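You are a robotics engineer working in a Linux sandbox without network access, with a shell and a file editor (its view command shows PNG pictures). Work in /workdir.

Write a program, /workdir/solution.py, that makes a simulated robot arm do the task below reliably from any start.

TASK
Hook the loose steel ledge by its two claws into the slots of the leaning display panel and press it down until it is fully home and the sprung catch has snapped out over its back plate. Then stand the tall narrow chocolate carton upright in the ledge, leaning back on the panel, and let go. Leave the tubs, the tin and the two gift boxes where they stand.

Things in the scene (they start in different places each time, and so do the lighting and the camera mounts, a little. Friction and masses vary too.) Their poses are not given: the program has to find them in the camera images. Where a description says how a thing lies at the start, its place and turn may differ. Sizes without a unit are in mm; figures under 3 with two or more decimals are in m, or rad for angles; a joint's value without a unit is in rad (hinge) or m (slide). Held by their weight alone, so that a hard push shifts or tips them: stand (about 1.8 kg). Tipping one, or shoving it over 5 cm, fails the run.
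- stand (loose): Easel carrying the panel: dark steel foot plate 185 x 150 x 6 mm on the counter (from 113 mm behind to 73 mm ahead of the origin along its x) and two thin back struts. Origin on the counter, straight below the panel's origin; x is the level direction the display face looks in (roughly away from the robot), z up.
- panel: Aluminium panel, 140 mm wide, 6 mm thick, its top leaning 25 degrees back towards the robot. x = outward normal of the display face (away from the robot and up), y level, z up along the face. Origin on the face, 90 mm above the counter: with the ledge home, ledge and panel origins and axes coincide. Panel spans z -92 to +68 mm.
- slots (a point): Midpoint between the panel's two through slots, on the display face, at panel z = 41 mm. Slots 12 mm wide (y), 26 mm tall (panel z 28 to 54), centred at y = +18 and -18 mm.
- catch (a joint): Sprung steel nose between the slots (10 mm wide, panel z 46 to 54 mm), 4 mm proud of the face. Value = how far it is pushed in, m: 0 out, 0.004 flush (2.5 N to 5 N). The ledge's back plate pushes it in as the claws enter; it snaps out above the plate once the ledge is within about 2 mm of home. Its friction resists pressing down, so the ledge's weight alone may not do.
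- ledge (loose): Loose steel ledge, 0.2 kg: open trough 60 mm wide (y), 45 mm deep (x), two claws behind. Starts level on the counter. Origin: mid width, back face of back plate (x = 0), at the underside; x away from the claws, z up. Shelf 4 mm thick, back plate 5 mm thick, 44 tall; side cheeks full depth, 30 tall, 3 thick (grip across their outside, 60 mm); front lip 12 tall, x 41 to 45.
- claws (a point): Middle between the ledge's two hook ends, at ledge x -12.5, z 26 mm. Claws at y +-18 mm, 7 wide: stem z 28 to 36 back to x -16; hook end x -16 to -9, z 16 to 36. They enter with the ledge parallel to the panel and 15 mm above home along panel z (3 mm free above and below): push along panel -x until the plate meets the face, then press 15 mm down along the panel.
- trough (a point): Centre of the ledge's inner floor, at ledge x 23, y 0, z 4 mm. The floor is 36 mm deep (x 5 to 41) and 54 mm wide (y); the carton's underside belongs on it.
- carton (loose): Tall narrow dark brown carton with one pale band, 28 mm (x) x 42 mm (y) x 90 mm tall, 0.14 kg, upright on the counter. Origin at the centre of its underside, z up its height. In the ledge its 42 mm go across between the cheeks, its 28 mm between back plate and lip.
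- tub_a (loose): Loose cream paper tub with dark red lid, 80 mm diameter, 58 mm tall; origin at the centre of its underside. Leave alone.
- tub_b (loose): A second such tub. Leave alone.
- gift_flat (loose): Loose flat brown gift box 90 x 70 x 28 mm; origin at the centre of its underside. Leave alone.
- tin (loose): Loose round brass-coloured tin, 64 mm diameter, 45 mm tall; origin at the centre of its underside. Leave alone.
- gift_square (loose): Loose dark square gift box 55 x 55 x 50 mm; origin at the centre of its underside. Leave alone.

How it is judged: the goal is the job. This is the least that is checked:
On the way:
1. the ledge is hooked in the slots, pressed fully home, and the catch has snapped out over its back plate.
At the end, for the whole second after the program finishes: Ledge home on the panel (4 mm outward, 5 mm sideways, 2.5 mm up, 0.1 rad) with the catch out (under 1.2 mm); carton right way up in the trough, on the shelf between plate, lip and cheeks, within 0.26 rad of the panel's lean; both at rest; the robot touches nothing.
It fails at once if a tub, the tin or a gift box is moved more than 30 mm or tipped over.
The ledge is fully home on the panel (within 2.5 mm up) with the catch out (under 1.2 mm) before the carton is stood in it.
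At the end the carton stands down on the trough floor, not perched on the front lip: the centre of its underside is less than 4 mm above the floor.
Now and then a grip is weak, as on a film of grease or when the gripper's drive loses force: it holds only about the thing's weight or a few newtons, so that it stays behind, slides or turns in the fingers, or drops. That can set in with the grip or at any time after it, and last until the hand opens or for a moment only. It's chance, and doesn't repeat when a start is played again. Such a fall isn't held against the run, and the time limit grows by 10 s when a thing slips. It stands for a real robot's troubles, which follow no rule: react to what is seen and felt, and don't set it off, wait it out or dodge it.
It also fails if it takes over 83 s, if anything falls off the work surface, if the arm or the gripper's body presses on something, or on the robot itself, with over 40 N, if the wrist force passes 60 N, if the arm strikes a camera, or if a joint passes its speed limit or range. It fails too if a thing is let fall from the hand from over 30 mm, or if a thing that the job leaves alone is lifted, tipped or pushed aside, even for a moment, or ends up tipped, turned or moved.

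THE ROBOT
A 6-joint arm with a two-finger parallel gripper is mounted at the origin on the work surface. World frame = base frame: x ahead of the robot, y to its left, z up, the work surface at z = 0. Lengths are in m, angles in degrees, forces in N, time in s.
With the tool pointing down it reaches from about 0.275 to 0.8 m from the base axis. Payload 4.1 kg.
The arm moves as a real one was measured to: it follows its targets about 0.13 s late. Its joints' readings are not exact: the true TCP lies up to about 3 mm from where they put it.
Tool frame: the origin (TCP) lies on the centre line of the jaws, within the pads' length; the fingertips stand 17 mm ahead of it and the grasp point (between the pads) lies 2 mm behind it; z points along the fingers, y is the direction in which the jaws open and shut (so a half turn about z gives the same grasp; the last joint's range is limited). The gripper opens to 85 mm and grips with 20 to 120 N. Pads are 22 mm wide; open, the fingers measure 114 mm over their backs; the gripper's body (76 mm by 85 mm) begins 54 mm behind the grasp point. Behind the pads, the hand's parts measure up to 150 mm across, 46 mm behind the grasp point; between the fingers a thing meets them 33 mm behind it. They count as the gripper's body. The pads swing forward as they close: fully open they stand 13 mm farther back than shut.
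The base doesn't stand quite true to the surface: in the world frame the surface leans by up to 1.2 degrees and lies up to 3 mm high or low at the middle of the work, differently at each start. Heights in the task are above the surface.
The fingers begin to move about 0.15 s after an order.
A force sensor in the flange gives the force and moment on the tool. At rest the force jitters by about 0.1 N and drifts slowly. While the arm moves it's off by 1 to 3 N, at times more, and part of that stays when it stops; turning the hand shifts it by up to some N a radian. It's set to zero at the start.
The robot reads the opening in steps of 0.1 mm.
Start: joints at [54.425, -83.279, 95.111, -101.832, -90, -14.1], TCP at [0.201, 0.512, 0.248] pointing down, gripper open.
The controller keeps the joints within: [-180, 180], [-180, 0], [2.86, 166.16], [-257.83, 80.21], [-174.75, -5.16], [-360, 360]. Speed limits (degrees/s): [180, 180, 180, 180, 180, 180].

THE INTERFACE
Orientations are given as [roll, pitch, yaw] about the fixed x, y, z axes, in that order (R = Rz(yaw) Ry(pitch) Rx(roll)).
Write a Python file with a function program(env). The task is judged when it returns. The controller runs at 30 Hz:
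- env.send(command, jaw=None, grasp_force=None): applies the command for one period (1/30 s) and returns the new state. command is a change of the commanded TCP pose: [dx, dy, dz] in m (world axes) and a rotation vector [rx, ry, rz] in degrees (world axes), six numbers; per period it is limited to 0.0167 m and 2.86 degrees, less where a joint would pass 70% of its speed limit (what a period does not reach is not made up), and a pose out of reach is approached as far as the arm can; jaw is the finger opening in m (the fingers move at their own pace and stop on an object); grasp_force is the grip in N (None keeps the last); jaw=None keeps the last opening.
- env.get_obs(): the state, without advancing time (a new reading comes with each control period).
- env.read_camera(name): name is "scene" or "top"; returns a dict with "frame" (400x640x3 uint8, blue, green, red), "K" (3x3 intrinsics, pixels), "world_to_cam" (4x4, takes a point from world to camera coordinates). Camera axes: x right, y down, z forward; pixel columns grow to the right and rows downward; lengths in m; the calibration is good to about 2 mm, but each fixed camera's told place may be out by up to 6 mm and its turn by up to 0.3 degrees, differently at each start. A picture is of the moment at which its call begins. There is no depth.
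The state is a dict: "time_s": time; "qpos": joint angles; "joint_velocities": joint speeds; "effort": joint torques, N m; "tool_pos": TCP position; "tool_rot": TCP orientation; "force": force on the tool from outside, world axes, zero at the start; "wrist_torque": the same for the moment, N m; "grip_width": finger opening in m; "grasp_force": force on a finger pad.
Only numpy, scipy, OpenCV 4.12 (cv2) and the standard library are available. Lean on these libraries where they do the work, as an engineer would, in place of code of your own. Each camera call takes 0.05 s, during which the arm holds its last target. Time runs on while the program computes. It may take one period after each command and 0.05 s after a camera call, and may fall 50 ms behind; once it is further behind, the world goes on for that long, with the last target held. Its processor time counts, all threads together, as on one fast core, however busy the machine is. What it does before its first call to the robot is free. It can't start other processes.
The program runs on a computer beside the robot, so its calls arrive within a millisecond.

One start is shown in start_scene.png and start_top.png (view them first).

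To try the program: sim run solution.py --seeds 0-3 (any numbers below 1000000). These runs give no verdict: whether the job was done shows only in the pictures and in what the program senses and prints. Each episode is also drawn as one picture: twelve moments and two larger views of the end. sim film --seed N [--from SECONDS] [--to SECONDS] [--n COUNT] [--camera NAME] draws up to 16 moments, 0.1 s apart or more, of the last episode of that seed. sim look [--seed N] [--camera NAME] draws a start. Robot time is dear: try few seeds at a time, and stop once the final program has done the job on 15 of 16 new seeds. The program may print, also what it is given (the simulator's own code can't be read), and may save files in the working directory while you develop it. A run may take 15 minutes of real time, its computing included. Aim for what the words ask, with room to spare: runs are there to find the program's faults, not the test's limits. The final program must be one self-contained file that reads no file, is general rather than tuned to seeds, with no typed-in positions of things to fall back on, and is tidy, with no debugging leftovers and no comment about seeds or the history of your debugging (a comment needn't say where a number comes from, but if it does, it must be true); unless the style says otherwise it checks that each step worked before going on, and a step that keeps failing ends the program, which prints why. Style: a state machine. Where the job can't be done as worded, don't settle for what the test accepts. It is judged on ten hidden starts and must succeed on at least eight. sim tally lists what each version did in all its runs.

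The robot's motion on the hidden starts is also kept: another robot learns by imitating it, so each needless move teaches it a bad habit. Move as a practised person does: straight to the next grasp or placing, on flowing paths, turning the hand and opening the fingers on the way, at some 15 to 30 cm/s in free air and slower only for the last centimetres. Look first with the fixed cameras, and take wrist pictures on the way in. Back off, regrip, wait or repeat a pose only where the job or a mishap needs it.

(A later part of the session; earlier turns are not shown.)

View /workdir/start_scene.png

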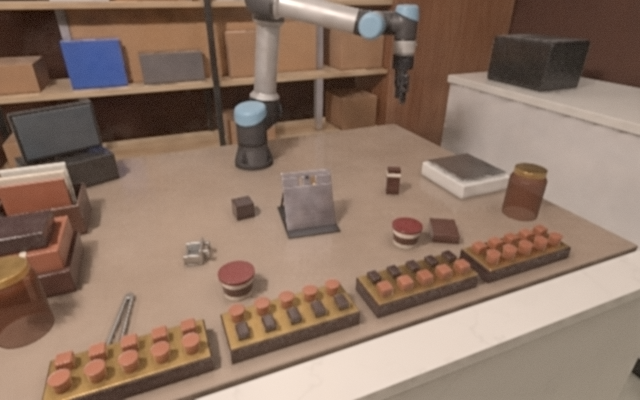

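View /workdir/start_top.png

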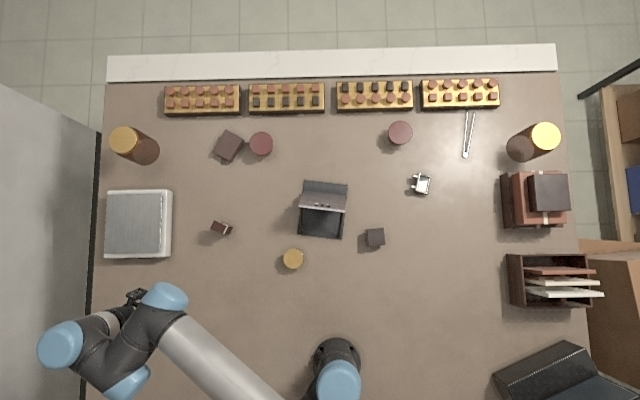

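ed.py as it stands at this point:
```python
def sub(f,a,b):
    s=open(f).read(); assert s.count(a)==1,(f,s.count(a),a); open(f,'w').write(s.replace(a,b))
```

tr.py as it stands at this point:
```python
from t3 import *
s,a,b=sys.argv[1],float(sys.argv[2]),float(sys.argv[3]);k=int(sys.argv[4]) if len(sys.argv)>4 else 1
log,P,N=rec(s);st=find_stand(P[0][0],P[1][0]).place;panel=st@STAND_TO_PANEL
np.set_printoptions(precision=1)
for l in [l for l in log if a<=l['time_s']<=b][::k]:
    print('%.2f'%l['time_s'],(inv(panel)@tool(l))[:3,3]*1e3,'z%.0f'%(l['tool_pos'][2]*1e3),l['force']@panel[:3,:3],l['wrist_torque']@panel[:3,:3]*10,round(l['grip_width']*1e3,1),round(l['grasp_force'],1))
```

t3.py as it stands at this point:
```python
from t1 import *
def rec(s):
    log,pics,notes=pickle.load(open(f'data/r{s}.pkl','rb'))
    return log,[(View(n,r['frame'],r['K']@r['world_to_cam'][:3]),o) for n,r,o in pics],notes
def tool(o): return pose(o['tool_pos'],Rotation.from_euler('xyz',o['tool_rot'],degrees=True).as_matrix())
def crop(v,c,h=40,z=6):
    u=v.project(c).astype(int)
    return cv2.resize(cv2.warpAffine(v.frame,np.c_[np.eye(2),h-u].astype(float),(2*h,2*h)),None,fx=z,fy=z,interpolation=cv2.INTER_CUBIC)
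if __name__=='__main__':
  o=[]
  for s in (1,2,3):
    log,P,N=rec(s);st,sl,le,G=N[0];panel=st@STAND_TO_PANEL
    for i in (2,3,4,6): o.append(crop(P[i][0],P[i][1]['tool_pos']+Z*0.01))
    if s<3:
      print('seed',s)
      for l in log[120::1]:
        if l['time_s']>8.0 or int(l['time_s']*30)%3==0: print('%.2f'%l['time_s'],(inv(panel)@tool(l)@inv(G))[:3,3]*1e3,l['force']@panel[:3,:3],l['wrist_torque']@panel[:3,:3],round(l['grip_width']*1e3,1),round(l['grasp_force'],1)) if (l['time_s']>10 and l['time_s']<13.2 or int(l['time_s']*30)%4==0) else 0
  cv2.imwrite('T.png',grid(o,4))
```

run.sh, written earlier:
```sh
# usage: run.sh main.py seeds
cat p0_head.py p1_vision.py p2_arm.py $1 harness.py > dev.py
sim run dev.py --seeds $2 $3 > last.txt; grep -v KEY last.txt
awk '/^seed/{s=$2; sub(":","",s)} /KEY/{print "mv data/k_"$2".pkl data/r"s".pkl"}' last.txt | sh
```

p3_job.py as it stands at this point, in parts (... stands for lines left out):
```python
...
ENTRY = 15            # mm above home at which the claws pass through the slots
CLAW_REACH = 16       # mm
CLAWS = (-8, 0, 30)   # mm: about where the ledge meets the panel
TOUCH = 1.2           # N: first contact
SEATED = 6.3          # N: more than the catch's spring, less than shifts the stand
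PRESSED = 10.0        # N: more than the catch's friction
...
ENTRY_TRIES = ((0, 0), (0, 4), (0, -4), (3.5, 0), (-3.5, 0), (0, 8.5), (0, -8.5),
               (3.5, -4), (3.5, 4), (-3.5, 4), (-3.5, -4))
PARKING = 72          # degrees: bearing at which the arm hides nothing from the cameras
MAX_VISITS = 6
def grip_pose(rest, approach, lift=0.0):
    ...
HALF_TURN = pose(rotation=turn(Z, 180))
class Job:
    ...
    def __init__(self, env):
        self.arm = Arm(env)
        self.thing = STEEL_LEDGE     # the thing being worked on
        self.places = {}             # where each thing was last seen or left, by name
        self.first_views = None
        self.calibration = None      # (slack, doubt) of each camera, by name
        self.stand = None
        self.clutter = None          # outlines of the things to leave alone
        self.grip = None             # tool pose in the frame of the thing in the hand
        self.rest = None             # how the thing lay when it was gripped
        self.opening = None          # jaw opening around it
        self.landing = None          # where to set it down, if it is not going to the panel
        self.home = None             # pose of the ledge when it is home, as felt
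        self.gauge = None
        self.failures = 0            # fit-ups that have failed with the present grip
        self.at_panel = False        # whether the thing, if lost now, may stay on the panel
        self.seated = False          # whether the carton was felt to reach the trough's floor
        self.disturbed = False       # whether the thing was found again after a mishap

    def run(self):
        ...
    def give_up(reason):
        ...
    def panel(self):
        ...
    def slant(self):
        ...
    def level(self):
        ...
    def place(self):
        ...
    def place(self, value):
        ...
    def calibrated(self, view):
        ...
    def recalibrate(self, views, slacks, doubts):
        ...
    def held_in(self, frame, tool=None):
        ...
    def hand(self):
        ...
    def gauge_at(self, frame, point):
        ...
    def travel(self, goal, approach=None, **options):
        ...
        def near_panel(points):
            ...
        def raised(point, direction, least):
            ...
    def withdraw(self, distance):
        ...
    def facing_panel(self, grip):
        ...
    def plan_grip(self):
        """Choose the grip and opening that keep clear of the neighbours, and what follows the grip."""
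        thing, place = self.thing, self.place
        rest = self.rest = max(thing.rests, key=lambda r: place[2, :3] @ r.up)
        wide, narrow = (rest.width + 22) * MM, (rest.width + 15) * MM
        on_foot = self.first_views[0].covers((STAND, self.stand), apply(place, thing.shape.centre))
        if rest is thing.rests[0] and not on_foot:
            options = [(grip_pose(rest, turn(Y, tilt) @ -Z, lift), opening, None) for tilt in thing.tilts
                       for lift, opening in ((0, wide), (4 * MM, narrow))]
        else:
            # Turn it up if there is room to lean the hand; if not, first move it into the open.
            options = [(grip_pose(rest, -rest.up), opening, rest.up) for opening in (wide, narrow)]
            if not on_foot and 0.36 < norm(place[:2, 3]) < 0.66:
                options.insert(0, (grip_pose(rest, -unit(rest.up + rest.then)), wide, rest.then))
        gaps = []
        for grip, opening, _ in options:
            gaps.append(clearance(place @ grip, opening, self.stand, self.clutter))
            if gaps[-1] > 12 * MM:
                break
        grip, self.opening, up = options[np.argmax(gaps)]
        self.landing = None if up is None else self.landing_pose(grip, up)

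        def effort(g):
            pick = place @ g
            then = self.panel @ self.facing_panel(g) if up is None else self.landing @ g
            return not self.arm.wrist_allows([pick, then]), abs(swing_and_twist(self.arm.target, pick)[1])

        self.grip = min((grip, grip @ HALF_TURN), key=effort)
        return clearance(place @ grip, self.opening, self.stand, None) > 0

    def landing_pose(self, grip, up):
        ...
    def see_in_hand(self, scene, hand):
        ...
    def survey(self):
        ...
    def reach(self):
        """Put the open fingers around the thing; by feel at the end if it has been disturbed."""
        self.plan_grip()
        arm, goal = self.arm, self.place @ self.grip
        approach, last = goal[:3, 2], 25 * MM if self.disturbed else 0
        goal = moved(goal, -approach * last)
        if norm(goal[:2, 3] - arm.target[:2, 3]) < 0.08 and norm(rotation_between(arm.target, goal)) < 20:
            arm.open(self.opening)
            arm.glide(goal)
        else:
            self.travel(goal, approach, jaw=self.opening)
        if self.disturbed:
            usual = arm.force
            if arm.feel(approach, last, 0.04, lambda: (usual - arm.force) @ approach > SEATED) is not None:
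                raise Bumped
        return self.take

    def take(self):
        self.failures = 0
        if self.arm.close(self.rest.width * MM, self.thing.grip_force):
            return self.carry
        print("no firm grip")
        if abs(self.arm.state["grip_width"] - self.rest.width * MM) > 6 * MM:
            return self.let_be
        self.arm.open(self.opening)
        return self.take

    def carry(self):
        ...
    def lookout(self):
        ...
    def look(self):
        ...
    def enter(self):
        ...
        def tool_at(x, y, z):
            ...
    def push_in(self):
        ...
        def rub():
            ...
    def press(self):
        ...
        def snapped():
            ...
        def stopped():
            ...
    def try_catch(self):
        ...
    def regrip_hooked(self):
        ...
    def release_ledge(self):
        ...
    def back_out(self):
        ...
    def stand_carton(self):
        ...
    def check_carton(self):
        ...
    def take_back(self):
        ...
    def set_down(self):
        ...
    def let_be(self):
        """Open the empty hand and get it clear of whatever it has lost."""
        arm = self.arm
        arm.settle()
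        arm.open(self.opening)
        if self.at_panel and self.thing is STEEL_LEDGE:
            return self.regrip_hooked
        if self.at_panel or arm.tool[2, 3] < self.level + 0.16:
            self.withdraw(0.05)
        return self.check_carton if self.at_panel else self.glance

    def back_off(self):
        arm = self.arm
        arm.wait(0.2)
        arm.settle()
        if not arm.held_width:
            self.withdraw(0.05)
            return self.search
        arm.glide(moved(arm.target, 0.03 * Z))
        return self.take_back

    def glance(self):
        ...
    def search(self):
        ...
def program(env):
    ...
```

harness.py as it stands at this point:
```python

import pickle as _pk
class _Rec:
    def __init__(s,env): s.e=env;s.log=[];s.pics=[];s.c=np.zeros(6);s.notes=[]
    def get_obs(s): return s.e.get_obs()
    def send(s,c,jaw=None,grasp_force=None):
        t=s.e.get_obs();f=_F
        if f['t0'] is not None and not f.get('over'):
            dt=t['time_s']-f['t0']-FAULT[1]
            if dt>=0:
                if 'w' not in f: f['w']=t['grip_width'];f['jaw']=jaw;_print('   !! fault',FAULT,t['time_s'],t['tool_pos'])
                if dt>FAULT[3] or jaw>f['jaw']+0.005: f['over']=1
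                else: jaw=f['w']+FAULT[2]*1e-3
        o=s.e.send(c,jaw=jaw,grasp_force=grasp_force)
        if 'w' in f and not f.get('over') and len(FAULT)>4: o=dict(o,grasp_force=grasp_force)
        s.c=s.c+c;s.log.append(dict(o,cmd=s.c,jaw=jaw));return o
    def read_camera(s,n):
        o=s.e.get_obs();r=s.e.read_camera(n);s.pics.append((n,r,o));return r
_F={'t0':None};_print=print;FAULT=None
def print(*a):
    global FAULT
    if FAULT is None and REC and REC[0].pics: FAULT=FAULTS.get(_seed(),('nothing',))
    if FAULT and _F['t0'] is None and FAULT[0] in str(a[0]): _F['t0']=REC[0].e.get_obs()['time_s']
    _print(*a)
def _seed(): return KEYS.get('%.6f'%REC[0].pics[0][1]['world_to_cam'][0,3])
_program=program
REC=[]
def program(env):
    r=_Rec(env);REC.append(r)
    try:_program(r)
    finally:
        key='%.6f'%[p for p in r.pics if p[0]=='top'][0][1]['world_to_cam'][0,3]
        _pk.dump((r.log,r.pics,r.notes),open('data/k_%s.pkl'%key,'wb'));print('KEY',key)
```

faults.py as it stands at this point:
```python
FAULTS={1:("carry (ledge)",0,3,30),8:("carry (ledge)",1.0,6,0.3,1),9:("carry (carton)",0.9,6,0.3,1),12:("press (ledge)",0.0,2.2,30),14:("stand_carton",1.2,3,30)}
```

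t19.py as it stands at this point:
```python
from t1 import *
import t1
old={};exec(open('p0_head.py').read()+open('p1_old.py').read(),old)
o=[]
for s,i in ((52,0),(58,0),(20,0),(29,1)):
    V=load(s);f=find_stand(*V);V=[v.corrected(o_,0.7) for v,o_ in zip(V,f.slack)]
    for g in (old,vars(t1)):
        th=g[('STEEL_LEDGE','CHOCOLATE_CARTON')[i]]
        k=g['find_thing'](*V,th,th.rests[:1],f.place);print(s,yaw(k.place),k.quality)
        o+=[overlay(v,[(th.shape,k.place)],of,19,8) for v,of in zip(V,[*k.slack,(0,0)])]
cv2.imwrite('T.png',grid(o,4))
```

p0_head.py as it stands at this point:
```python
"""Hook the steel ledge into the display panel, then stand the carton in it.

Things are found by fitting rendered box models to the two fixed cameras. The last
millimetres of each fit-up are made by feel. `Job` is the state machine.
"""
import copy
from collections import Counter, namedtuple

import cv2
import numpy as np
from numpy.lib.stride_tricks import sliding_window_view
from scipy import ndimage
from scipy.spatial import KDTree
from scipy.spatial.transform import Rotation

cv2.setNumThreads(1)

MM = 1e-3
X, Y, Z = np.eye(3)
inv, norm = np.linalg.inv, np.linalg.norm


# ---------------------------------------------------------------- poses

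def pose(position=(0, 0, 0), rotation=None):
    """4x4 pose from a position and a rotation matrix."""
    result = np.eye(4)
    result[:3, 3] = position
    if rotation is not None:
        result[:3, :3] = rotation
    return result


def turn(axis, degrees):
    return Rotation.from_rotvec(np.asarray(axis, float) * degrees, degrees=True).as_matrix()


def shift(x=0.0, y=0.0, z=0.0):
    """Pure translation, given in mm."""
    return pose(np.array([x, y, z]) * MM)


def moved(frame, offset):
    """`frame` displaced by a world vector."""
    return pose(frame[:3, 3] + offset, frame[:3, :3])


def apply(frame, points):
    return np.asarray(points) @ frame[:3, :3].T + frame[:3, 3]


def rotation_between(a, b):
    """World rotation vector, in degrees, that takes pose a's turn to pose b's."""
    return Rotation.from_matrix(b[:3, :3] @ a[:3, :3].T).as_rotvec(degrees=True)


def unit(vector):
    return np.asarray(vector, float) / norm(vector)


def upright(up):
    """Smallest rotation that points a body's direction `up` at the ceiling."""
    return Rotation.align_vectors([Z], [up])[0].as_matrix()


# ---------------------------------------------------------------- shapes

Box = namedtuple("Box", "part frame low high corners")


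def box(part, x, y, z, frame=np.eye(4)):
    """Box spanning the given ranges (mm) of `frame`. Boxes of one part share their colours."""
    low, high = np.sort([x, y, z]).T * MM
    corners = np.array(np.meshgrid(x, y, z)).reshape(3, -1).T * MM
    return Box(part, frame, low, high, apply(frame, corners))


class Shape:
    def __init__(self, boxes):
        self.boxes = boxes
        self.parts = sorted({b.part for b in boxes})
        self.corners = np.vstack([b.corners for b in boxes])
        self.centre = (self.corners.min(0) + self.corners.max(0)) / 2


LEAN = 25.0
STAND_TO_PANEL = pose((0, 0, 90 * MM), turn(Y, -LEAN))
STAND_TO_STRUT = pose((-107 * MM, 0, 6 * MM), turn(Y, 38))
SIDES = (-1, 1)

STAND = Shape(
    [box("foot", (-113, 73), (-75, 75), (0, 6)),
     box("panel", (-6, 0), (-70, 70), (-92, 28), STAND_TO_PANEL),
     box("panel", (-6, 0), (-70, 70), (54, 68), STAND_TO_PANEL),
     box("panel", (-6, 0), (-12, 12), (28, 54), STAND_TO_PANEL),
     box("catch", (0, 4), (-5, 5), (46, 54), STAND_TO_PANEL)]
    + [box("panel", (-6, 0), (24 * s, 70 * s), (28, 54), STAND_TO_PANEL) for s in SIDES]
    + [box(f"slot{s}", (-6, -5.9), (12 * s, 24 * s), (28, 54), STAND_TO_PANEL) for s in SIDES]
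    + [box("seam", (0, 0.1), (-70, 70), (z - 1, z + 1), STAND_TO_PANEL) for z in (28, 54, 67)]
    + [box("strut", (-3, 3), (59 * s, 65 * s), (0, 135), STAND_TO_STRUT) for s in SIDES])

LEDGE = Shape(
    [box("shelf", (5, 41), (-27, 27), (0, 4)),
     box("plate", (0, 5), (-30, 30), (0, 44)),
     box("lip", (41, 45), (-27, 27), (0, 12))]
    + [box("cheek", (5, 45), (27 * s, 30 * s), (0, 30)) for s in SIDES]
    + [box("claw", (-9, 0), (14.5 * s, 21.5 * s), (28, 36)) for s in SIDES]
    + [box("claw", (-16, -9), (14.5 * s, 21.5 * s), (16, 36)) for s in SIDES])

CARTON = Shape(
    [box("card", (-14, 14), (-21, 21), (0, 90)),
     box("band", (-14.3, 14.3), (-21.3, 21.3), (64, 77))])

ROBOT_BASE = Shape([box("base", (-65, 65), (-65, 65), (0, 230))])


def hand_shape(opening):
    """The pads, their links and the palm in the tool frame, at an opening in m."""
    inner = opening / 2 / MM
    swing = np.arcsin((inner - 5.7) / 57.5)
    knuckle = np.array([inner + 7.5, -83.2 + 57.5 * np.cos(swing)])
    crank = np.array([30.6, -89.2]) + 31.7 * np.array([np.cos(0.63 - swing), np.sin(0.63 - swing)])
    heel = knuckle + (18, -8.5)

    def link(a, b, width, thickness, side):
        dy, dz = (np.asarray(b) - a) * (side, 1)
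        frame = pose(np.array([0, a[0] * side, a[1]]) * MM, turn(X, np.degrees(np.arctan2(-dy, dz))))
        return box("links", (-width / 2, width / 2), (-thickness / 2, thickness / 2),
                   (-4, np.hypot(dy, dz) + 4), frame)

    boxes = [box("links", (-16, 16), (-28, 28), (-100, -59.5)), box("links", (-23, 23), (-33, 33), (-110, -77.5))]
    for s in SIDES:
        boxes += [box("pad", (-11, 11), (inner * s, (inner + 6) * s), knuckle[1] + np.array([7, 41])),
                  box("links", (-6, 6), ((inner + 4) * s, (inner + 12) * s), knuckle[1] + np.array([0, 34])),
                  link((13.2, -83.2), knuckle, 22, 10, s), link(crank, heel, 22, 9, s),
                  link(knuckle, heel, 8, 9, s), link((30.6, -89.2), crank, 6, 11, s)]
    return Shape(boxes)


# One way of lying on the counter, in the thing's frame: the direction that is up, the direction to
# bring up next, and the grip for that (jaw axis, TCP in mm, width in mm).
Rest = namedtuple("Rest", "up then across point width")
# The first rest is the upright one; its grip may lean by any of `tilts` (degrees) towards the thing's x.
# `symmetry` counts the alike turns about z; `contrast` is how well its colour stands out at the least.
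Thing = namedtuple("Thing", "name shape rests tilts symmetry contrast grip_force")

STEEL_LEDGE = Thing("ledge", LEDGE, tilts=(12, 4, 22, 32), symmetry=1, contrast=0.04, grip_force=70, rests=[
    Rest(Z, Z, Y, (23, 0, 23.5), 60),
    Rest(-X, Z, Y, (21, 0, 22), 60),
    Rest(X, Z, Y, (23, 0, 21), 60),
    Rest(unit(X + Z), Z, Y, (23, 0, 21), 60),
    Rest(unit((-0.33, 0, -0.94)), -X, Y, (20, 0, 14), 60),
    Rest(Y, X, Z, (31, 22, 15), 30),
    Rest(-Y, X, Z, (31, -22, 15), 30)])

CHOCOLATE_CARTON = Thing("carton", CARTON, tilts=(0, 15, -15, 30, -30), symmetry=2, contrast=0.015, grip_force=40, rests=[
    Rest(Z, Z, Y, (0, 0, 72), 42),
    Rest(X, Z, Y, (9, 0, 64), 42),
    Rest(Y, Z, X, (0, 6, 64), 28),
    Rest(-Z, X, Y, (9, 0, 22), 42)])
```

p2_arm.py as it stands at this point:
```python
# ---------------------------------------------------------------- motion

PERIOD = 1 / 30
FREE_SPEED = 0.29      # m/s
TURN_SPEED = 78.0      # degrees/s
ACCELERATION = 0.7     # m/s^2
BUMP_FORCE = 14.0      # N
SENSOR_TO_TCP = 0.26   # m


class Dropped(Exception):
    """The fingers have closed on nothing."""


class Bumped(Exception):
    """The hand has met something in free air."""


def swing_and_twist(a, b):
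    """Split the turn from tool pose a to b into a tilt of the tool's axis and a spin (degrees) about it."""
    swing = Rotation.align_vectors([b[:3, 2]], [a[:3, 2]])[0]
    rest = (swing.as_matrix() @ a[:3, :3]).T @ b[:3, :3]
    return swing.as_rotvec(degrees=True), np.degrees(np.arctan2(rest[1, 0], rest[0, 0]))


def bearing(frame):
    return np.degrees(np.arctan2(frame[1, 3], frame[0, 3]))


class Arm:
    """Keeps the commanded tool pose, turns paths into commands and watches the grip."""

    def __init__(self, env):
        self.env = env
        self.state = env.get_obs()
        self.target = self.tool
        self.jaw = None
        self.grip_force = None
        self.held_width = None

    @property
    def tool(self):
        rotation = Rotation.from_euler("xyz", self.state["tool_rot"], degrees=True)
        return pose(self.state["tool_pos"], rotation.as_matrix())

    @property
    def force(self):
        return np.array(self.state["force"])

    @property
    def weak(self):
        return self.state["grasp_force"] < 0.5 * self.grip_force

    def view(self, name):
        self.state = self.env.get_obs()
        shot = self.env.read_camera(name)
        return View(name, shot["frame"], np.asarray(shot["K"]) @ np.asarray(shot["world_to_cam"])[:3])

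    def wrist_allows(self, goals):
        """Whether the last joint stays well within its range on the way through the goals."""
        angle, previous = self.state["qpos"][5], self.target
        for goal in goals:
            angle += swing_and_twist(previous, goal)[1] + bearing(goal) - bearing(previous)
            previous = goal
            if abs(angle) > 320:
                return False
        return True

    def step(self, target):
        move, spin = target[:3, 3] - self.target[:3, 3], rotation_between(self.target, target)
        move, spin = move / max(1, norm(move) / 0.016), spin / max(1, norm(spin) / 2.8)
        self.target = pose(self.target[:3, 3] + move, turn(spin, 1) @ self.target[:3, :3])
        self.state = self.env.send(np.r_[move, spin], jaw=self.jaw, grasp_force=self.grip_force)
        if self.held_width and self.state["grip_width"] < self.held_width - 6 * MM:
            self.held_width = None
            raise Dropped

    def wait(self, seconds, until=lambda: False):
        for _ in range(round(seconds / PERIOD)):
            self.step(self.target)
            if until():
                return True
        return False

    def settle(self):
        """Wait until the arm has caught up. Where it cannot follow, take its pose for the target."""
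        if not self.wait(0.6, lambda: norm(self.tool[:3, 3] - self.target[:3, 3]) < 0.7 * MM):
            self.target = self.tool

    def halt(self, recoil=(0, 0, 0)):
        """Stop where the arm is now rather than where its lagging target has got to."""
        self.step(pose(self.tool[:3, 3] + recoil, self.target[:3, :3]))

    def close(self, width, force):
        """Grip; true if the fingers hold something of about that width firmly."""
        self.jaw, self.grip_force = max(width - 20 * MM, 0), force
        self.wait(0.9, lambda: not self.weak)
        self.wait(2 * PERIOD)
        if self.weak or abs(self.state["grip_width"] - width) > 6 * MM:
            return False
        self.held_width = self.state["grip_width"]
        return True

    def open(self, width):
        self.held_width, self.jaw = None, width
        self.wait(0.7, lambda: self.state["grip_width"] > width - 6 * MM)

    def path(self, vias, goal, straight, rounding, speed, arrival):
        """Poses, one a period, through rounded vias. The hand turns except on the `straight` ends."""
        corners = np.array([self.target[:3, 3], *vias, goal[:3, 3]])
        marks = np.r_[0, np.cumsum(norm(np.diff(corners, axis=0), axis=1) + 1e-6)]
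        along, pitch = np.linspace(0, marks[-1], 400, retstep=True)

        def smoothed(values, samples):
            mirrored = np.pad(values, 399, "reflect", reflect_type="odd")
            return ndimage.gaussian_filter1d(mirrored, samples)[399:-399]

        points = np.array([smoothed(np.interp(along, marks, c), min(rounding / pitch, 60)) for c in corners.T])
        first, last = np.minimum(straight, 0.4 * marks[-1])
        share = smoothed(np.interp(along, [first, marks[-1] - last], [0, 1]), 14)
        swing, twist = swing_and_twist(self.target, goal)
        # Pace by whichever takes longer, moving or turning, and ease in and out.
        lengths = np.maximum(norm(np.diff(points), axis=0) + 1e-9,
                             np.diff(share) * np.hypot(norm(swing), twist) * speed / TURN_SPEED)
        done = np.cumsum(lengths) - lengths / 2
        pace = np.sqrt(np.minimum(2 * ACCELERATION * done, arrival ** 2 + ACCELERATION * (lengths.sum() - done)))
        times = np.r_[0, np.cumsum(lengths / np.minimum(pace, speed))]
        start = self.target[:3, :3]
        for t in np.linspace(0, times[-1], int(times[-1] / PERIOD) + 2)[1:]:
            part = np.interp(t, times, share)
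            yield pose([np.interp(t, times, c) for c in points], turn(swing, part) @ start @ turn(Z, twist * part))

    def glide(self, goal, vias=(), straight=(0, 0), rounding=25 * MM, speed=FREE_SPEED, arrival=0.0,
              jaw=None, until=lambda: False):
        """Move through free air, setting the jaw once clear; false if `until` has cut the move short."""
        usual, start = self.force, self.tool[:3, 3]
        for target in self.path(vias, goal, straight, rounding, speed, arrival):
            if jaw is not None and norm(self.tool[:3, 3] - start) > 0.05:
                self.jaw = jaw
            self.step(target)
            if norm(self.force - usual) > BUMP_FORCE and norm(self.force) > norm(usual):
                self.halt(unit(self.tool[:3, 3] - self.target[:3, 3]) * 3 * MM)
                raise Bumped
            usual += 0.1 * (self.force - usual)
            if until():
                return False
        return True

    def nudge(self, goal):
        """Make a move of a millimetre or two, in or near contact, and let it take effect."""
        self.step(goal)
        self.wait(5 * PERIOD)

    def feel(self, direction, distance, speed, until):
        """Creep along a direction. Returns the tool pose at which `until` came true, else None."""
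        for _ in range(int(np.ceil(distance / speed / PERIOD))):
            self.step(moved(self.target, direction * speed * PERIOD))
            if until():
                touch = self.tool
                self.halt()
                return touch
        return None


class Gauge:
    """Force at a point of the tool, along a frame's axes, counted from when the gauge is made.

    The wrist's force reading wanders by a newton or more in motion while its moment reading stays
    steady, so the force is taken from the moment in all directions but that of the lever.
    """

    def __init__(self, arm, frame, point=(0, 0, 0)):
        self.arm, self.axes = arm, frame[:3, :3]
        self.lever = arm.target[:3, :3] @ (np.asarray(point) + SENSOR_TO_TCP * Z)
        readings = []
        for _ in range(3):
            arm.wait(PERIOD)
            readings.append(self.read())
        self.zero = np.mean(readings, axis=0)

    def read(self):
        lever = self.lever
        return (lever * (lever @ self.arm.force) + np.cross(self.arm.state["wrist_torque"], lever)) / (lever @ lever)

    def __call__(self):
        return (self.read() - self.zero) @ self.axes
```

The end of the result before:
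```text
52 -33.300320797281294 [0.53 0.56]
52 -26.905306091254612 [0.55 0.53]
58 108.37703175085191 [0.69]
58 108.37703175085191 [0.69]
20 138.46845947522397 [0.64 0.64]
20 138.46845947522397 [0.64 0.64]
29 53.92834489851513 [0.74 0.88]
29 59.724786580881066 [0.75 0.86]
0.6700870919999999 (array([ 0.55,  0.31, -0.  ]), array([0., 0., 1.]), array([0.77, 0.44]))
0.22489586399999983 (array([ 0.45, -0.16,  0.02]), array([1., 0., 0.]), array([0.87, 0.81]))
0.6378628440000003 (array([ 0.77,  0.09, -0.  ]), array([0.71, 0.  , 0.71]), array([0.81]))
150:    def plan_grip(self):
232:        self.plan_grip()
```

```bash
cd /workdir; python3 - <<'E'
from ed import sub
J='p3_job.py'
sub(J,"        return clearance(place @ grip, self.opening, self.stand, None) > 0\n","        return max(gaps) > 0\n")
sub(J,'''"""Choose the grip and opening that keep clear of the neighbours, and what follows the grip."""''','''"""Choose the grip that keeps clearest of the neighbours, and what follows it; false if none is clear."""''')
sub(J,"        self.plan_grip()\n",'''        if not self.plan_grip():
            return self.give_up(f"the stand is in the way of every grip on the {self.thing.name}")
''')
sub('harness.py',"                else: jaw=f['w']+FAULT[2]*1e-3\n",'''                elif isinstance(FAULT[2],tuple):
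                    f['j']=f.get('j',FAULT[2][1]*1e-3)+(np.clip(t['grasp_force']-FAULT[2][0],-8,8)*2e-6 if dt>0.3 else 0)
                    f['n']=f.get('n',0)+1 if t['grasp_force']<0.3 else 0
                    if f['n']>12: f['over']=1
                    jaw=f['j']
                else: jaw=f['w']+FAULT[2]*1e-3
''')
E
cat > faults.py <<'E'
FAULTS={8:("carry (ledge)",1.0,6,0.3,1),14:("stand_carton",1.2,3,0.3,1),13:("press (ledge)",0.0,(8,59.3),30),4:("look (ledge)",0.2,6,0.3,1)}
E
sh run.sh p3_job.py 4,8,13,14 | grep -vE "printed|hand \[|stand moved"
```

```text
seed 4: ran (57.19 s, 4.36 s of it while the program computed)
  peaks (forces smoothed over 0.04 s; joint_speed as a share of its limit): {'wrist_N': 21.11, 'joint_speed': 0.33}
      0.0 s  survey (ledge)
      0.1 s  reach (ledge)
      4.4 s  take (ledge)
      4.8 s  carry (ledge)
      7.1 s  look (ledge)
       in hand: slid 0.2 turned 5.5 q [0.61] [0.77]
      7.2 s  enter (ledge)
       !! fault ('look (ledge)', 0.2, 6, 0.3, 1) 7.3667 [0.64 0.06 0.21]
    the ledge has slipped out of the fingers
      7.9 s  let_be (ledge)
      8.5 s  glance (ledge)
       glance [-4.79 -0.98  0.02] [0.   0.   2.74] [0.1] 0.057600501563955575
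      8.5 s  search (ledge)
       found [ 0.78  0.12 -0.  ] [0. 0. 1.] [0.61 0.51]
     11.7 s  reach (ledge)
    the hand has bumped into something
     16.0 s  back_off (ledge)
     17.0 s  search (ledge)
       found [ 0.78  0.12 -0.  ] [0. 0. 1.] [0.61 0.52]
     20.4 s  reach (ledge)
    the hand has bumped into something
     24.7 s  back_off (ledge)
     25.7 s  search (ledge)
       found [ 0.78  0.12 -0.  ] [0. 0. 1.] [0.61 0.5 ]
     29.1 s  reach (ledge)
    the hand has bumped into something
     33.4 s  back_off (ledge)
     34.4 s  search (ledge)
       found [ 0.78  0.12 -0.  ] [0. 0. 1.] [0.61 0.51]
     37.8 s  reach (ledge)
    the hand has bumped into something
     42.0 s  back_off (ledge)
     43.0 s  search (ledge)
       found [ 0.78  0.12 -0.  ] [0. 0. 1.] [0.61 0.51]
     46.5 s  reach (ledge)
    the hand has bumped into something
     50.8 s  back_off (ledge)
     51.8 s  search (ledge)
       found [ 0.78  0.12 -0.  ] [0. 0. 1.] [0.62 0.51]
    Stopped: step reach (ledge) keeps failing.
seed 8: ran (30.1 s, 1.17 s of it while the program computed)
  peaks (forces smoothed over 0.04 s; joint_speed as a share of its limit): {'wrist_N': 19.1, 'joint_speed': 0.45}
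      0.0 s  survey (ledge)
      0.1 s  reach (ledge)
      2.8 s  take (ledge)
      3.2 s  carry (ledge)
       !! fault ('carry (ledge)', 1.0, 6, 0.3, 1) 4.1917 [0.55 0.23 0.18]
    the grip has gone weak
      4.6 s  take_back (ledge)
    the ledge has slipped out of the fingers
      4.8 s  let_be (ledge)
      5.5 s  glance (ledge)
       glance [ 2.97 -1.88 -0.02] [0.   0.   3.65] [0.23] 0.18755184122984403
      5.5 s  search (ledge)
       found [ 0.55  0.31 -0.  ] [0. 0. 1.] [0.77 0.49]
      8.2 s  reach (ledge)
     11.9 s  take (ledge)
     12.3 s  carry (ledge)
     14.3 s  look (ledge)
       in hand: slid 3.8 turned 1.5 q [0.66] [0.67]
     14.4 s  enter (ledge)
       entry 0 0 [-0.79  0.57 14.99] [ 3.98  0.18 -2.09]
     17.7 s  press (ledge)
       press 14.98623920327496 15.586071198032322 True True
     18.8 s  release_ledge (ledge)
       release [ 0.13 -0.07 -0.21]
     19.2 s  reach (carton)
     21.7 s  take (carton)
     22.1 s  carry (carton)
     24.5 s  look (carton)
       in hand: slid -0.8 turned 0.0 q [0.78] [0.78]
     24.6 s  stand_carton (carton)
       back [15.35 -0.02 21.98] True
       floor [16.13  0.01  4.66] True
       release [ 1.78 -0.41  0.61]
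     28.7 s  check_carton (carton)
       check [-0.03 -1.    0.83] 1.3188071596591757 [0.8] 0.5970649905163858
    Done: the ledge is home and the carton stands in it.
seed 13: ran (22.33 s, 0.55 s of it while the program computed)
  peaks (forces smoothed over 0.04 s; joint_speed as a share of its limit): {'wrist_N': 12.06, 'joint_speed': 0.4}
      0.0 s  survey (ledge)
      0.1 s  reach (ledge)
      4.5 s  take (ledge)
      4.9 s  carry (ledge)
      6.9 s  look (ledge)
       in hand: slid -1.5 turned 6.5 q [0.65] [0.78]
      7.0 s  enter (ledge)
       entry 0 0 [-3.46  0.18 14.97] [ 4.02  0.59 -1.58]
     10.4 s  press (ledge)
       !! fault ('press (ledge)', 0.0, (8, 59.3), 30) 10.4 [ 0.63 -0.02  0.14]
       press 14.961670922073937 18.21376936005286 True True
     11.7 s  release_ledge (ledge)
       release [ 4.65  0.46 -0.69]
     12.2 s  reach (carton)
     14.4 s  take (carton)
     14.8 s  carry (carton)
     16.8 s  look (carton)
       in hand: slid -0.1 turned 9.0 q [0.83] [0.85]
     17.0 s  stand_carton (carton)
       back [17.47  0.01 22.04] True
       floor [18.08  0.02  5.02] True
       release [1.81 0.35 0.72]
     21.0 s  check_carton (carton)
       check [0.01 2.84 0.47] 1.8634194301274716 [0.79] 0.6200223143755312
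    Done: the ledge is home and the carton stands in it.
seed 14: ran (31.41 s, 0.64 s of it while the program computed)
  peaks (forces smoothed over 0.04 s; joint_speed as a share of its limit): {'wrist_N': 22.15, 'joint_speed': 0.51}
      0.0 s  survey (ledge)
      0.1 s  reach (ledge)
      3.1 s  take (ledge)
      3.5 s  carry (ledge)
      5.9 s  look (ledge)
       in hand: slid 3.2 turned 3.5 q [0.47] [0.47]
      6.0 s  enter (ledge)
       entry 0 0 [-0.05  0.59 15.01] [ 4.26  0.06 -0.35]
      9.3 s  press (ledge)
       press 15.01578061607587 12.373554310811578 True True
     10.1 s  release_ledge (ledge)
       release [-0.08 -0.06 -0.46]
     10.5 s  reach (carton)
     12.7 s  take (carton)
     13.1 s  carry (carton)
     15.1 s  look (carton)
       in hand: slid 1.7 turned 3.5 q [0.91] [0.9]
     15.3 s  stand_carton (carton)
       !! fault ('stand_carton', 1.2, 3, 0.3, 1) 16.5583 [0.58 0.02 0.18]
       back [17.57 -0.13 22.15] True
       floor [17.61 -0.1  22.19] True
    the carton has stopped short of the floor
     17.4 s  back_out (carton)
     18.2 s  look (carton)
       in hand: slid -16.4 turned 0.3 q [0.84] [0.84]
    the carton needs a fresh grip
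     18.3 s  take_back (carton)
     20.3 s  set_down (carton)
     22.2 s  glance (carton)
       glance [ 3.14  4.7  -0.02] [ 0.    0.   -0.32] [0.93] 0.9120681364662474
     22.2 s  reach (carton)
     23.6 s  take (carton)
     24.0 s  carry (carton)
     25.9 s  look (carton)
       in hand: slid 2.0 turned 3.3 q [0.9] [0.91]
     26.1 s  stand_carton (carton)
       back [18.31 -0.02 22.11] True
       floor [18.75  0.03  5.45] True
       release [ 1.97 -0.25 -0.3 ]
     30.0 s  check_carton (carton)
       check [-0.02 -0.89  1.33] 0.16840187898117806 [0.89] 0.7253179013408961
    Done: the ledge is home and the carton stands in it.
seed 4 drawn, picture: /workdir/pics/film_113_4.png
seed 8 drawn, picture: /workdir/pics/film_113_8.png
seed 13 drawn, picture: /workdir/pics/film_113_13.png
seed 14 drawn, picture: /workdir/pics/film_113_14.png
4 run
```

```bash
cd /workdir; python3 tr.py 13 10.3 12.2 3; python3 tr.py 4 14.9 16.3 2; sim film --seed 4 --from 15.5 --to 16.1 --n 2 --camera scene; cat > t20.py <<'E'
from t3 import *
o=[]
for s in sys.argv[1:]:
    log,P,N=rec(s)
    f=find_stand(P[0][0],P[1][0]);i=[i for i,(v,_) in enumerate(P) if v.name=='top'][1]
    V=[P[i+j][0].corrected(f.slack[j],0.7) for j in (0,1)]
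    near=[p for p in new_spots(V[0],P[0][0]) if abs(p[1]/p[0])<1.2][0]
    o+=[crop(v,near,45,7) for v in V]
cv2.imwrite('T.png',grid(o,2))
E
python3 t20.py 4
```

View /workdir/T.png

```text
10.30 [20.2  0.5 40.4] z135 [ 5.3  3.5 -3.9] [ 0.7 -7.8 -1.1] 58.5 77.1
10.40 [20.9  0.5 40.4] z135 [ 4.9  3.8 -3.6] [ 1.4 -6.6 -1.2] 58.5 77.1
10.50 [21.2  0.5 40.1] z135 [4.8 2.8 0.5] [ 0.5 -3.8 -1. ] 58.5 77.4
10.60 [21.2  0.5 38.4] z133 [ 5.1  1.6 -0.6] [-0.2 -3.5 -0.6] 59.3 32.6
10.70 [21.2  0.5 36. ] z131 [5.3 3.1 0.2] [-0.  -3.2 -0.8] 59.3 31.5
10.80 [21.2  0.5 33.5] z129 [ 4.3  3.  -1.2] [-0.2 -3.3 -0.8] 59.3 31.5
10.90 [21.1  0.5 31.2] z127 [ 4.7  3.  -1. ] [-0.2 -3.1 -1. ] 59.3 31.0
11.00 [21.2  0.5 29.7] z125 [ 4.6  3.3 -0.5] [-0.2 -3.  -0.9] 59.5 28.9
11.10 [21.2  0.5 28.6] z124 [ 4.3  3.  -0.3] [-0.3 -3.  -0.9] 59.5 26.8
11.20 [21.2  0.5 27.5] z123 [ 4.5  2.7 -0.8] [-0.2 -2.7 -0.8] 59.5 24.8
11.30 [21.1  0.5 26.4] z122 [ 1.3  3.6 -1. ] [-0.5  3.9 -0.9] 59.6 22.5
11.40 [20.6  0.5 25. ] z121 [ 0.7  2.9 -2.2] [-0.1  4.5 -0.8] 59.6 20.6
11.50 [20.6  0.5 23.9] z120 [-1.9  2.8  3.7] [-1.  13.4 -1.2] 59.6 19.0
11.60 [20.8  0.5 23.1] z119 [-1.   3.   7.1] [ 0.7 13.9 -0.4] 59.6 16.7
11.70 [21.2  0.6 22.2] z119 [1.4 2.8 8.5] [ 2.5  9.1 -0.3] 59.8 14.7
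11.80 [21.3  0.6 22.1] z119 [4.7 2.9 0. ] [ 2.2 -5.8 -0.6] 59.8 11.9
11.90 [20.8  0.5 22.7] z119 [ 5.7  2.7 -2.5] [ 1.5 -7.6 -0.2] 59.8 10.0
12.00 [20.6  0.5 22.9] z119 [ 5.4  3.  -2.6] [ 1.4 -7.1 -0.2] 59.8 8.9
12.10 [20.4  0.5 22.9] z119 [ 1.4  2.6 -1.1] [-0.   3.7 -0.8] 61.3 0.0
12.20 [20.1  0.5 22.8] z119 [ 1.9  2.7 -0.5] [-0.2  3.4 -0.8] 74.3 0.0
14.91 [ 76.8 148.3  32.3] z152 [ 3.   5.5 -3.8] [ 3.8  0.1 -2.2] 82.0 0.0
14.97 [ 91.6 144.7  20.9] z148 [ 3.   6.7 -1.1] [ 4.2 -0.7 -2.1] 82.0 0.0
15.04 [103.2 140.9   7.8] z140 [ 4.4  4.8 -0.4] [ 4.  -1.6 -1.9] 82.0 0.0
15.11 [108.7 137.   -6.9] z129 [ 2.9  6.5 -1.6] [ 4.1 -1.5 -1.9] 82.0 0.0
15.18 [109.  133.6 -21.5] z116 [ 2.4  6.4 -3.6] [ 4.4 -0.5 -2.3] 82.0 0.0
15.24 [106.7 130.7 -34.9] z103 [ 3.7  4.2 -2.2] [ 4.2 -0.3 -2.3] 82.0 0.0
15.31 [103.5 128.3 -46.5] z91 [ 3.7  6.1 -2.8] [ 4.4  0.2 -2.4] 82.0 0.0
15.38 [100.2 126.2 -56.9] z80 [ 3.4  5.3 -1.7] [ 4.3  0.3 -2.4] 82.0 0.0
15.44 [ 97.1 124.4 -65.7] z71 [ 2.6  6.3 -0.5] [ 4.5  0.3 -2.6] 82.0 0.0
15.51 [ 94.5 122.9 -73.1] z63 [ 2.3  5.7 -2.4] [ 4.4  0.2 -2.4] 82.0 0.0
15.57 [ 92.4 121.7 -79.1] z57 [ 2.2  5.8 -1.4] [ 4.4  0.4 -2.5] 82.0 0.0
15.64 [ 90.8 120.8 -83.6] z52 [ 3.3  5.4 -1.2] [ 4.1  0.1 -2.3] 82.0 0.0
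15.71 [ 89.7 120.1 -86.8] z49 [ 2.4  4.8 -1.3] [ 4.3  0.5 -2.4] 82.0 0.0
15.78 [ 88.9 119.7 -89.1] z46 [ 2.8  5.4 -0.5] [ 4.3  0.6 -2.5] 82.0 0.0
15.84 [ 88.1 119.2 -91.5] z44 [ 1.6  5.5 -0.7] [ 4.2  0.4 -2.4] 82.0 0.0
15.91 [ 87.2 118.7 -93.9] z41 [ 2.9  6.2 -0. ] [ 5.  -0.2 -2.6] 82.0 1.2
15.97 [ 87.1 118.7 -95.4] z40 [-0.   6.8 23. ] [ 0.1 17.4 -3.5] 82.0 11.0
16.04 [ 87.2 118.8 -95. ] z40 [-1.   4.9 12.5] [-0.8 15.2 -3. ] 82.0 5.8
16.11 [ 87.3 118.9 -94.5] z41 [0.  5.6 6.2] [ 1.8  9.8 -2.9] 82.0 3.2
16.18 [ 87.3 118.9 -94.4] z41 [0.  5.5 5.5] [ 2.5  8.3 -2.9] 82.0 2.7
16.24 [ 87.3 118.9 -94.4] z41 [-0.1  5.7  5.1] [ 2.8  7.7 -2.8] 82.0 2.6
picture: /workdir/pics/part_3_4.png
```

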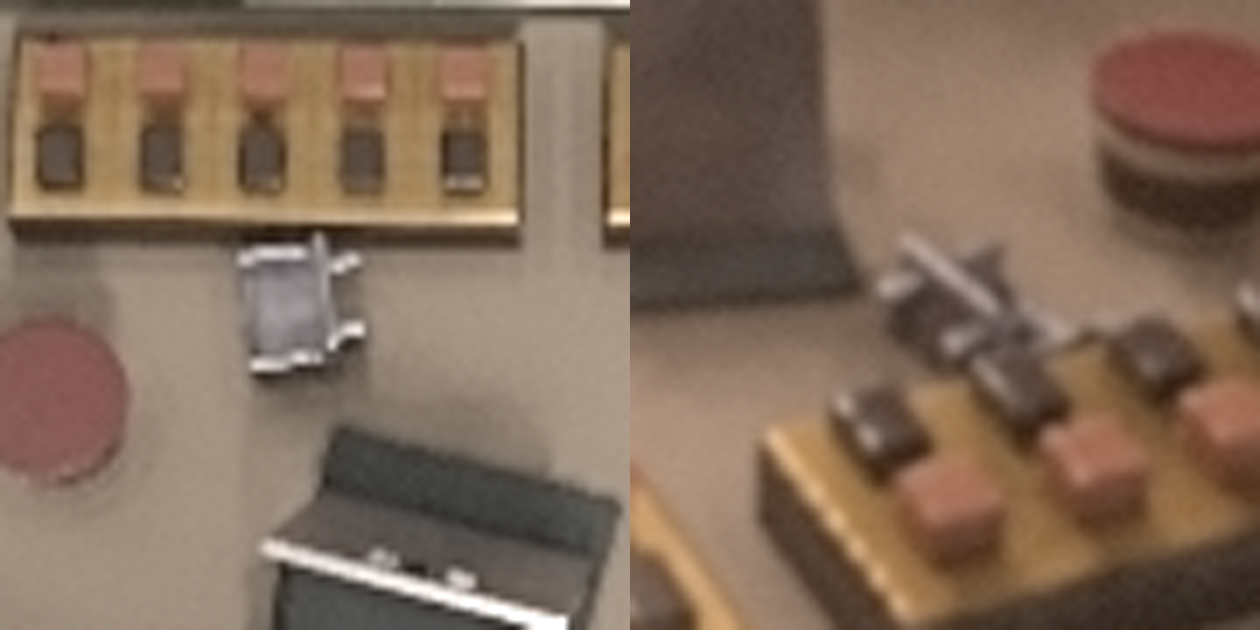

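```bash
cd /workdir; python3 - <<'E'
from ed import sub
J='p3_job.py';H='p0_head.py';A='p2_arm.py'
sub(H,'''CHOCOLATE_CARTON = Thing''','''# For moving an upright ledge that has no room beside its cheeks.
BY_THE_PLATE = Rest(Z, Z, X, (2.5, 0, 44), 5)

CHOCOLATE_CARTON = Thing''')
sub(J,'''        rest = self.rest = max(thing.rests, key=lambda r: place[2, :3] @ r.up)
''','''        rest = max(thing.rests, key=lambda r: place[2, :3] @ r.up)
        rest = self.rest = BY_THE_PLATE if self.hemmed_in and rest is STEEL_LEDGE.rests[0] else rest
''')
sub(J,'''            if not on_foot and 0.36''','''            if not (on_foot or self.hemmed_in) and 0.36''')
sub(J,'''> SEATED) is not None:
                raise Bumped
        return self.take
''','''> SEATED) is not None:
                raise Bumped
        self.hemmed_in = False
        return self.take
''')
sub(J,'''            self.withdraw(0.05)
            return self.search
''','''            self.hemmed_in = not self.hemmed_in
            self.withdraw(0.05)
            return self.glance
''')
sub(J,'''        self.disturbed = False ''','''        self.hemmed_in = False       # whether the usual grip on it was blocked
        self.disturbed = False ''')
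sub(J,"if abs(self.arm.state[\"grip_width\"] - self.rest.width * MM) > 6 * MM:","if not self.arm.spans(self.rest.width * MM):")
sub(A,'''        if self.held_width and self.state["grip_width"] < self.held_width - 6 * MM:''','''        if self.held_width and not self.spans(self.held_width):''')
sub(A,'''        if self.weak or abs(self.state["grip_width"] - width) > 6 * MM:''','''        if self.weak or not self.spans(width):''')
sub(A,'''    def view(self, name):''','''    def spans(self, width):
        """Whether the fingers are about that far apart."""
        return abs(self.state["grip_width"] - width) < min(6 * MM, 0.6 * width)

    def view(self, name):''')
sub('harness.py',"o=dict(o,grasp_force=grasp_force)","o=dict(o,grasp_force=grasp_force,true_force=o['grasp_force'])")
E
cat > faults.py <<'E'
FAULTS={13:("press (ledge)",0.0,(5,59.88),30),12:("enter (ledge)",1.0,(7,59.84),30,1),1:("carry (carton)",0.7,(3.5,41.9),30,1),4:("look (ledge)",0.2,5,0.3,1)}
E
sh run.sh p3_job.py 1,4,12,13 | grep -vE "printed|hand \[|stand moved"
```

```text
seed 1: ran (22.63 s, 0.65 s of it while the program computed)
  peaks (forces smoothed over 0.04 s; joint_speed as a share of its limit): {'wrist_N': 13.75, 'joint_speed': 0.34}
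      0.0 s  survey (ledge)
      0.1 s  reach (ledge)
      4.7 s  take (ledge)
      5.1 s  carry (ledge)
      7.3 s  look (ledge)
       in hand: slid 2.6 turned 5.4 q [0.56] [0.59]
      7.5 s  enter (ledge)
       entry 0 0 [ 0.72  0.64 14.88] [ 4.02 -0.31 -1.43]
     10.7 s  press (ledge)
       press 14.839550960163274 14.51149912380352 True True
     11.7 s  release_ledge (ledge)
       release [ 1.8  -1.09 -1.43]
     12.1 s  reach (carton)
     14.7 s  take (carton)
     15.1 s  carry (carton)
       !! fault ('carry (carton)', 0.7, (3.5, 41.9), 30, 1) 15.7583 [0.53 0.34 0.17]
     17.5 s  look (carton)
       in hand: slid -1.4 turned 1.1 q [0.5] [0.55]
     17.7 s  stand_carton (carton)
       back [25.46  0.11 21.99] True
       floor [26.07  0.13  4.54] True
       release [2.17 0.33 0.03]
     21.2 s  check_carton (carton)
       check [0.05 3.47 0.14] 0.594594858746722 [0.78] 0.5058354970689958
    Done: the ledge is home and the carton stands in it.
seed 4: ran (43.08 s, 1.86 s of it while the program computed)
  peaks (forces smoothed over 0.04 s; joint_speed as a share of its limit): {'wrist_N': 33.35, 'joint_speed': 0.43}
      0.0 s  survey (ledge)
      0.1 s  reach (ledge)
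      4.4 s  take (ledge)
      4.8 s  carry (ledge)
      7.1 s  look (ledge)
       in hand: slid 0.2 turned 5.4 q [0.6] [0.77]
      7.2 s  enter (ledge)
       !! fault ('look (ledge)', 0.2, 5, 0.3, 1) 7.375 [0.64 0.06 0.21]
    the ledge has slipped out of the fingers
      7.9 s  let_be (ledge)
      8.5 s  glance (ledge)
       glance [-5.1  -0.99  0.03] [0.   0.   0.95] [0.11] 0.06398617065188128
      8.5 s  search (ledge)
       found [0.79 0.13 0.  ] [0. 0. 1.] [0.52 0.58]
     11.7 s  reach (ledge)
    the hand has bumped into something
     16.0 s  back_off (ledge)
     17.0 s  glance (ledge)
       glance [ 0.67 -0.61 -0.  ] [0.   0.   0.42] [0.32] 0.2462401446374376
     17.0 s  search (ledge)
       found [0.79 0.13 0.  ] [0. 0. 1.] [0.51 0.58]
     20.4 s  reach (ledge)
     25.3 s  take (ledge)
     25.7 s  carry (ledge)
     29.5 s  set_down (ledge)
     31.5 s  glance (ledge)
       glance [-11.5    0.09   0.08] [ 0.    0.   -0.67] [0.68] 0.6840460105785873
     31.5 s  reach (ledge)
    the hand has bumped into something
     33.5 s  back_off (ledge)
     34.6 s  glance (ledge)
       glance [-1.96 -0.44  0.02] [0.   0.   0.77] [0.72] 0.745188199538914
     34.6 s  reach (ledge)
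    the hand has bumped into something
     37.2 s  back_off (ledge)
     38.2 s  glance (ledge)
       glance [ 0.15  0.26 -0.  ] [ 0.    0.   -0.17] [0.69] 0.6899656048575488
     38.2 s  reach (ledge)
    the hand has bumped into something
     40.7 s  back_off (ledge)
     41.7 s  glance (ledge)
       glance [-0.64 -0.21  0.  ] [0.   0.   0.07] [0.7] 0.7178856601179758
    Stopped: step reach (ledge) keeps failing.
seed 12: ran (69.48 s, 1.91 s of it while the program computed)
  peaks (forces smoothed over 0.04 s; joint_speed as a share of its limit): {'wrist_N': 30.52, 'joint_speed': 0.7}
      0.0 s  survey (ledge)
      0.1 s  reach (ledge)
      4.6 s  take (ledge)
      5.0 s  carry (ledge)
      7.6 s  look (ledge)
       in hand: slid 5.3 turned 3.3 q [0.61] [0.53]
      7.8 s  enter (ledge)
       !! fault ('enter (ledge)', 1.0, (7, 59.84), 30, 1) 8.9667 [0.73 0.09 0.15]
       entry 0 0 [-4.05  0.15 14.94] [ 3.92  0.52 -2.28]
     11.2 s  press (ledge)
    the ledge has slipped out of the fingers
     12.1 s  let_be (ledge)
     12.6 s  regrip_hooked (ledge)
     14.0 s  let_be (ledge)
     15.3 s  glance (ledge)
       glance [-5.81 -5.23  0.04] [0.   0.   1.67] [0.06] 0.04184619487752683
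     15.3 s  search (ledge)
       found [0.75 0.09 0.05] [-1.  0.  0.] [0.8]
     18.4 s  reach (ledge)
     23.1 s  take (ledge)
     23.6 s  carry (ledge)
     26.1 s  set_down (ledge)
     28.7 s  glance (ledge)
       glance [18.73  1.64 -0.1 ] [-0.  -0.   0.5] [0.24] 0.15736429029856314
     28.7 s  search (ledge)
       found [ 0.58 -0.1   0.04] [-0.33  0.   -0.94] [0.66 0.63]
     31.6 s  reach (ledge)
     35.9 s  take (ledge)
     36.3 s  carry (ledge)
     38.2 s  set_down (ledge)
     40.7 s  glance (ledge)
       glance [ 4.92  0.22 -0.03] [-0.   -0.   -1.28] [0.56] 0.537676099789544
     40.7 s  reach (ledge)
     43.5 s  take (ledge)
     43.9 s  carry (ledge)
    the grip has gone weak
     44.6 s  take (ledge)
     45.0 s  carry (ledge)
     47.2 s  set_down (ledge)
     49.4 s  glance (ledge)
       glance [-3.19  5.11  0.02] [0.   0.   1.24] [0.52] 0.524671768264926
     49.4 s  reach (ledge)
     51.9 s  take (ledge)
     52.3 s  carry (ledge)
     54.2 s  look (ledge)
       in hand: slid 9.1 turned 0.1 q [0.69] [0.69]
     54.8 s  enter (ledge)
       entry 0 0 [-0.75  0.23 15.22] [ 2.84  0.18 -2.07]
     57.9 s  press (ledge)
       press 15.261776954383073 16.284720483831183 True True
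     59.0 s  release_ledge (ledge)
       release [0.42 0.06 0.46]
     59.5 s  reach (carton)
     61.5 s  take (carton)
     61.9 s  carry (carton)
     63.7 s  look (carton)
       in hand: slid -1.5 turned 3.4 q [0.84] [0.85]
     63.9 s  stand_carton (carton)
       back [15.31  0.02 22.37] True
       floor [15.96 -0.    4.62] True
       release [ 1.69  0.34 -0.65]
     68.0 s  check_carton (carton)
       check [-0.    0.12  0.91] 0.736255774682734 [0.85] 0.6128563959840334
    Done: the ledge is home and the carton stands in it.
seed 13: ran (25.85 s, 0.5 s of it while the program computed)
  peaks (forces smoothed over 0.04 s; joint_speed as a share of its limit): {'wrist_N': 15.31, 'joint_speed': 0.4}
      0.0 s  survey (ledge)
      0.1 s  reach (ledge)
      4.5 s  take (ledge)
      4.9 s  carry (ledge)
      6.8 s  look (ledge)
       in hand: slid -1.5 turned 6.3 q [0.64] [0.77]
      7.0 s  enter (ledge)
       entry 0 0 [-4.22  0.18 14.95] [ 4.04  0.61 -1.44]
     10.4 s  press (ledge)
       !! fault ('press (ledge)', 0.0, (5, 59.88), 30) 10.3833 [ 0.63 -0.02  0.14]
       press 14.938749665011516 20.35219343531423 False False
    the ledge is hooked but its stop was not felt
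     12.4 s  regrip_hooked (ledge)
     13.6 s  try_catch (ledge)
    the catch is not out
     14.6 s  regrip_hooked (ledge)
     15.6 s  try_catch (ledge)
    the catch is not out
     16.6 s  regrip_hooked (ledge)
     17.6 s  try_catch (ledge)
    the catch is not out
     18.6 s  regrip_hooked (ledge)
     19.6 s  try_catch (ledge)
    the catch is not out
     20.6 s  regrip_hooked (ledge)
     21.6 s  try_catch (ledge)
    the catch is not out
     22.6 s  regrip_hooked (ledge)
     23.6 s  try_catch (ledge)
    the catch is not out
    Stopped: step regrip_hooked (ledge) keeps failing.
seed 1 drawn, picture: /workdir/pics/film_117_1.png
seed 4 drawn, picture: /workdir/pics/film_117_4.png
seed 12 drawn, picture: /workdir/pics/film_117_12.png
seed 13 drawn, picture: /workdir/pics/film_117_13.png
4 run
```

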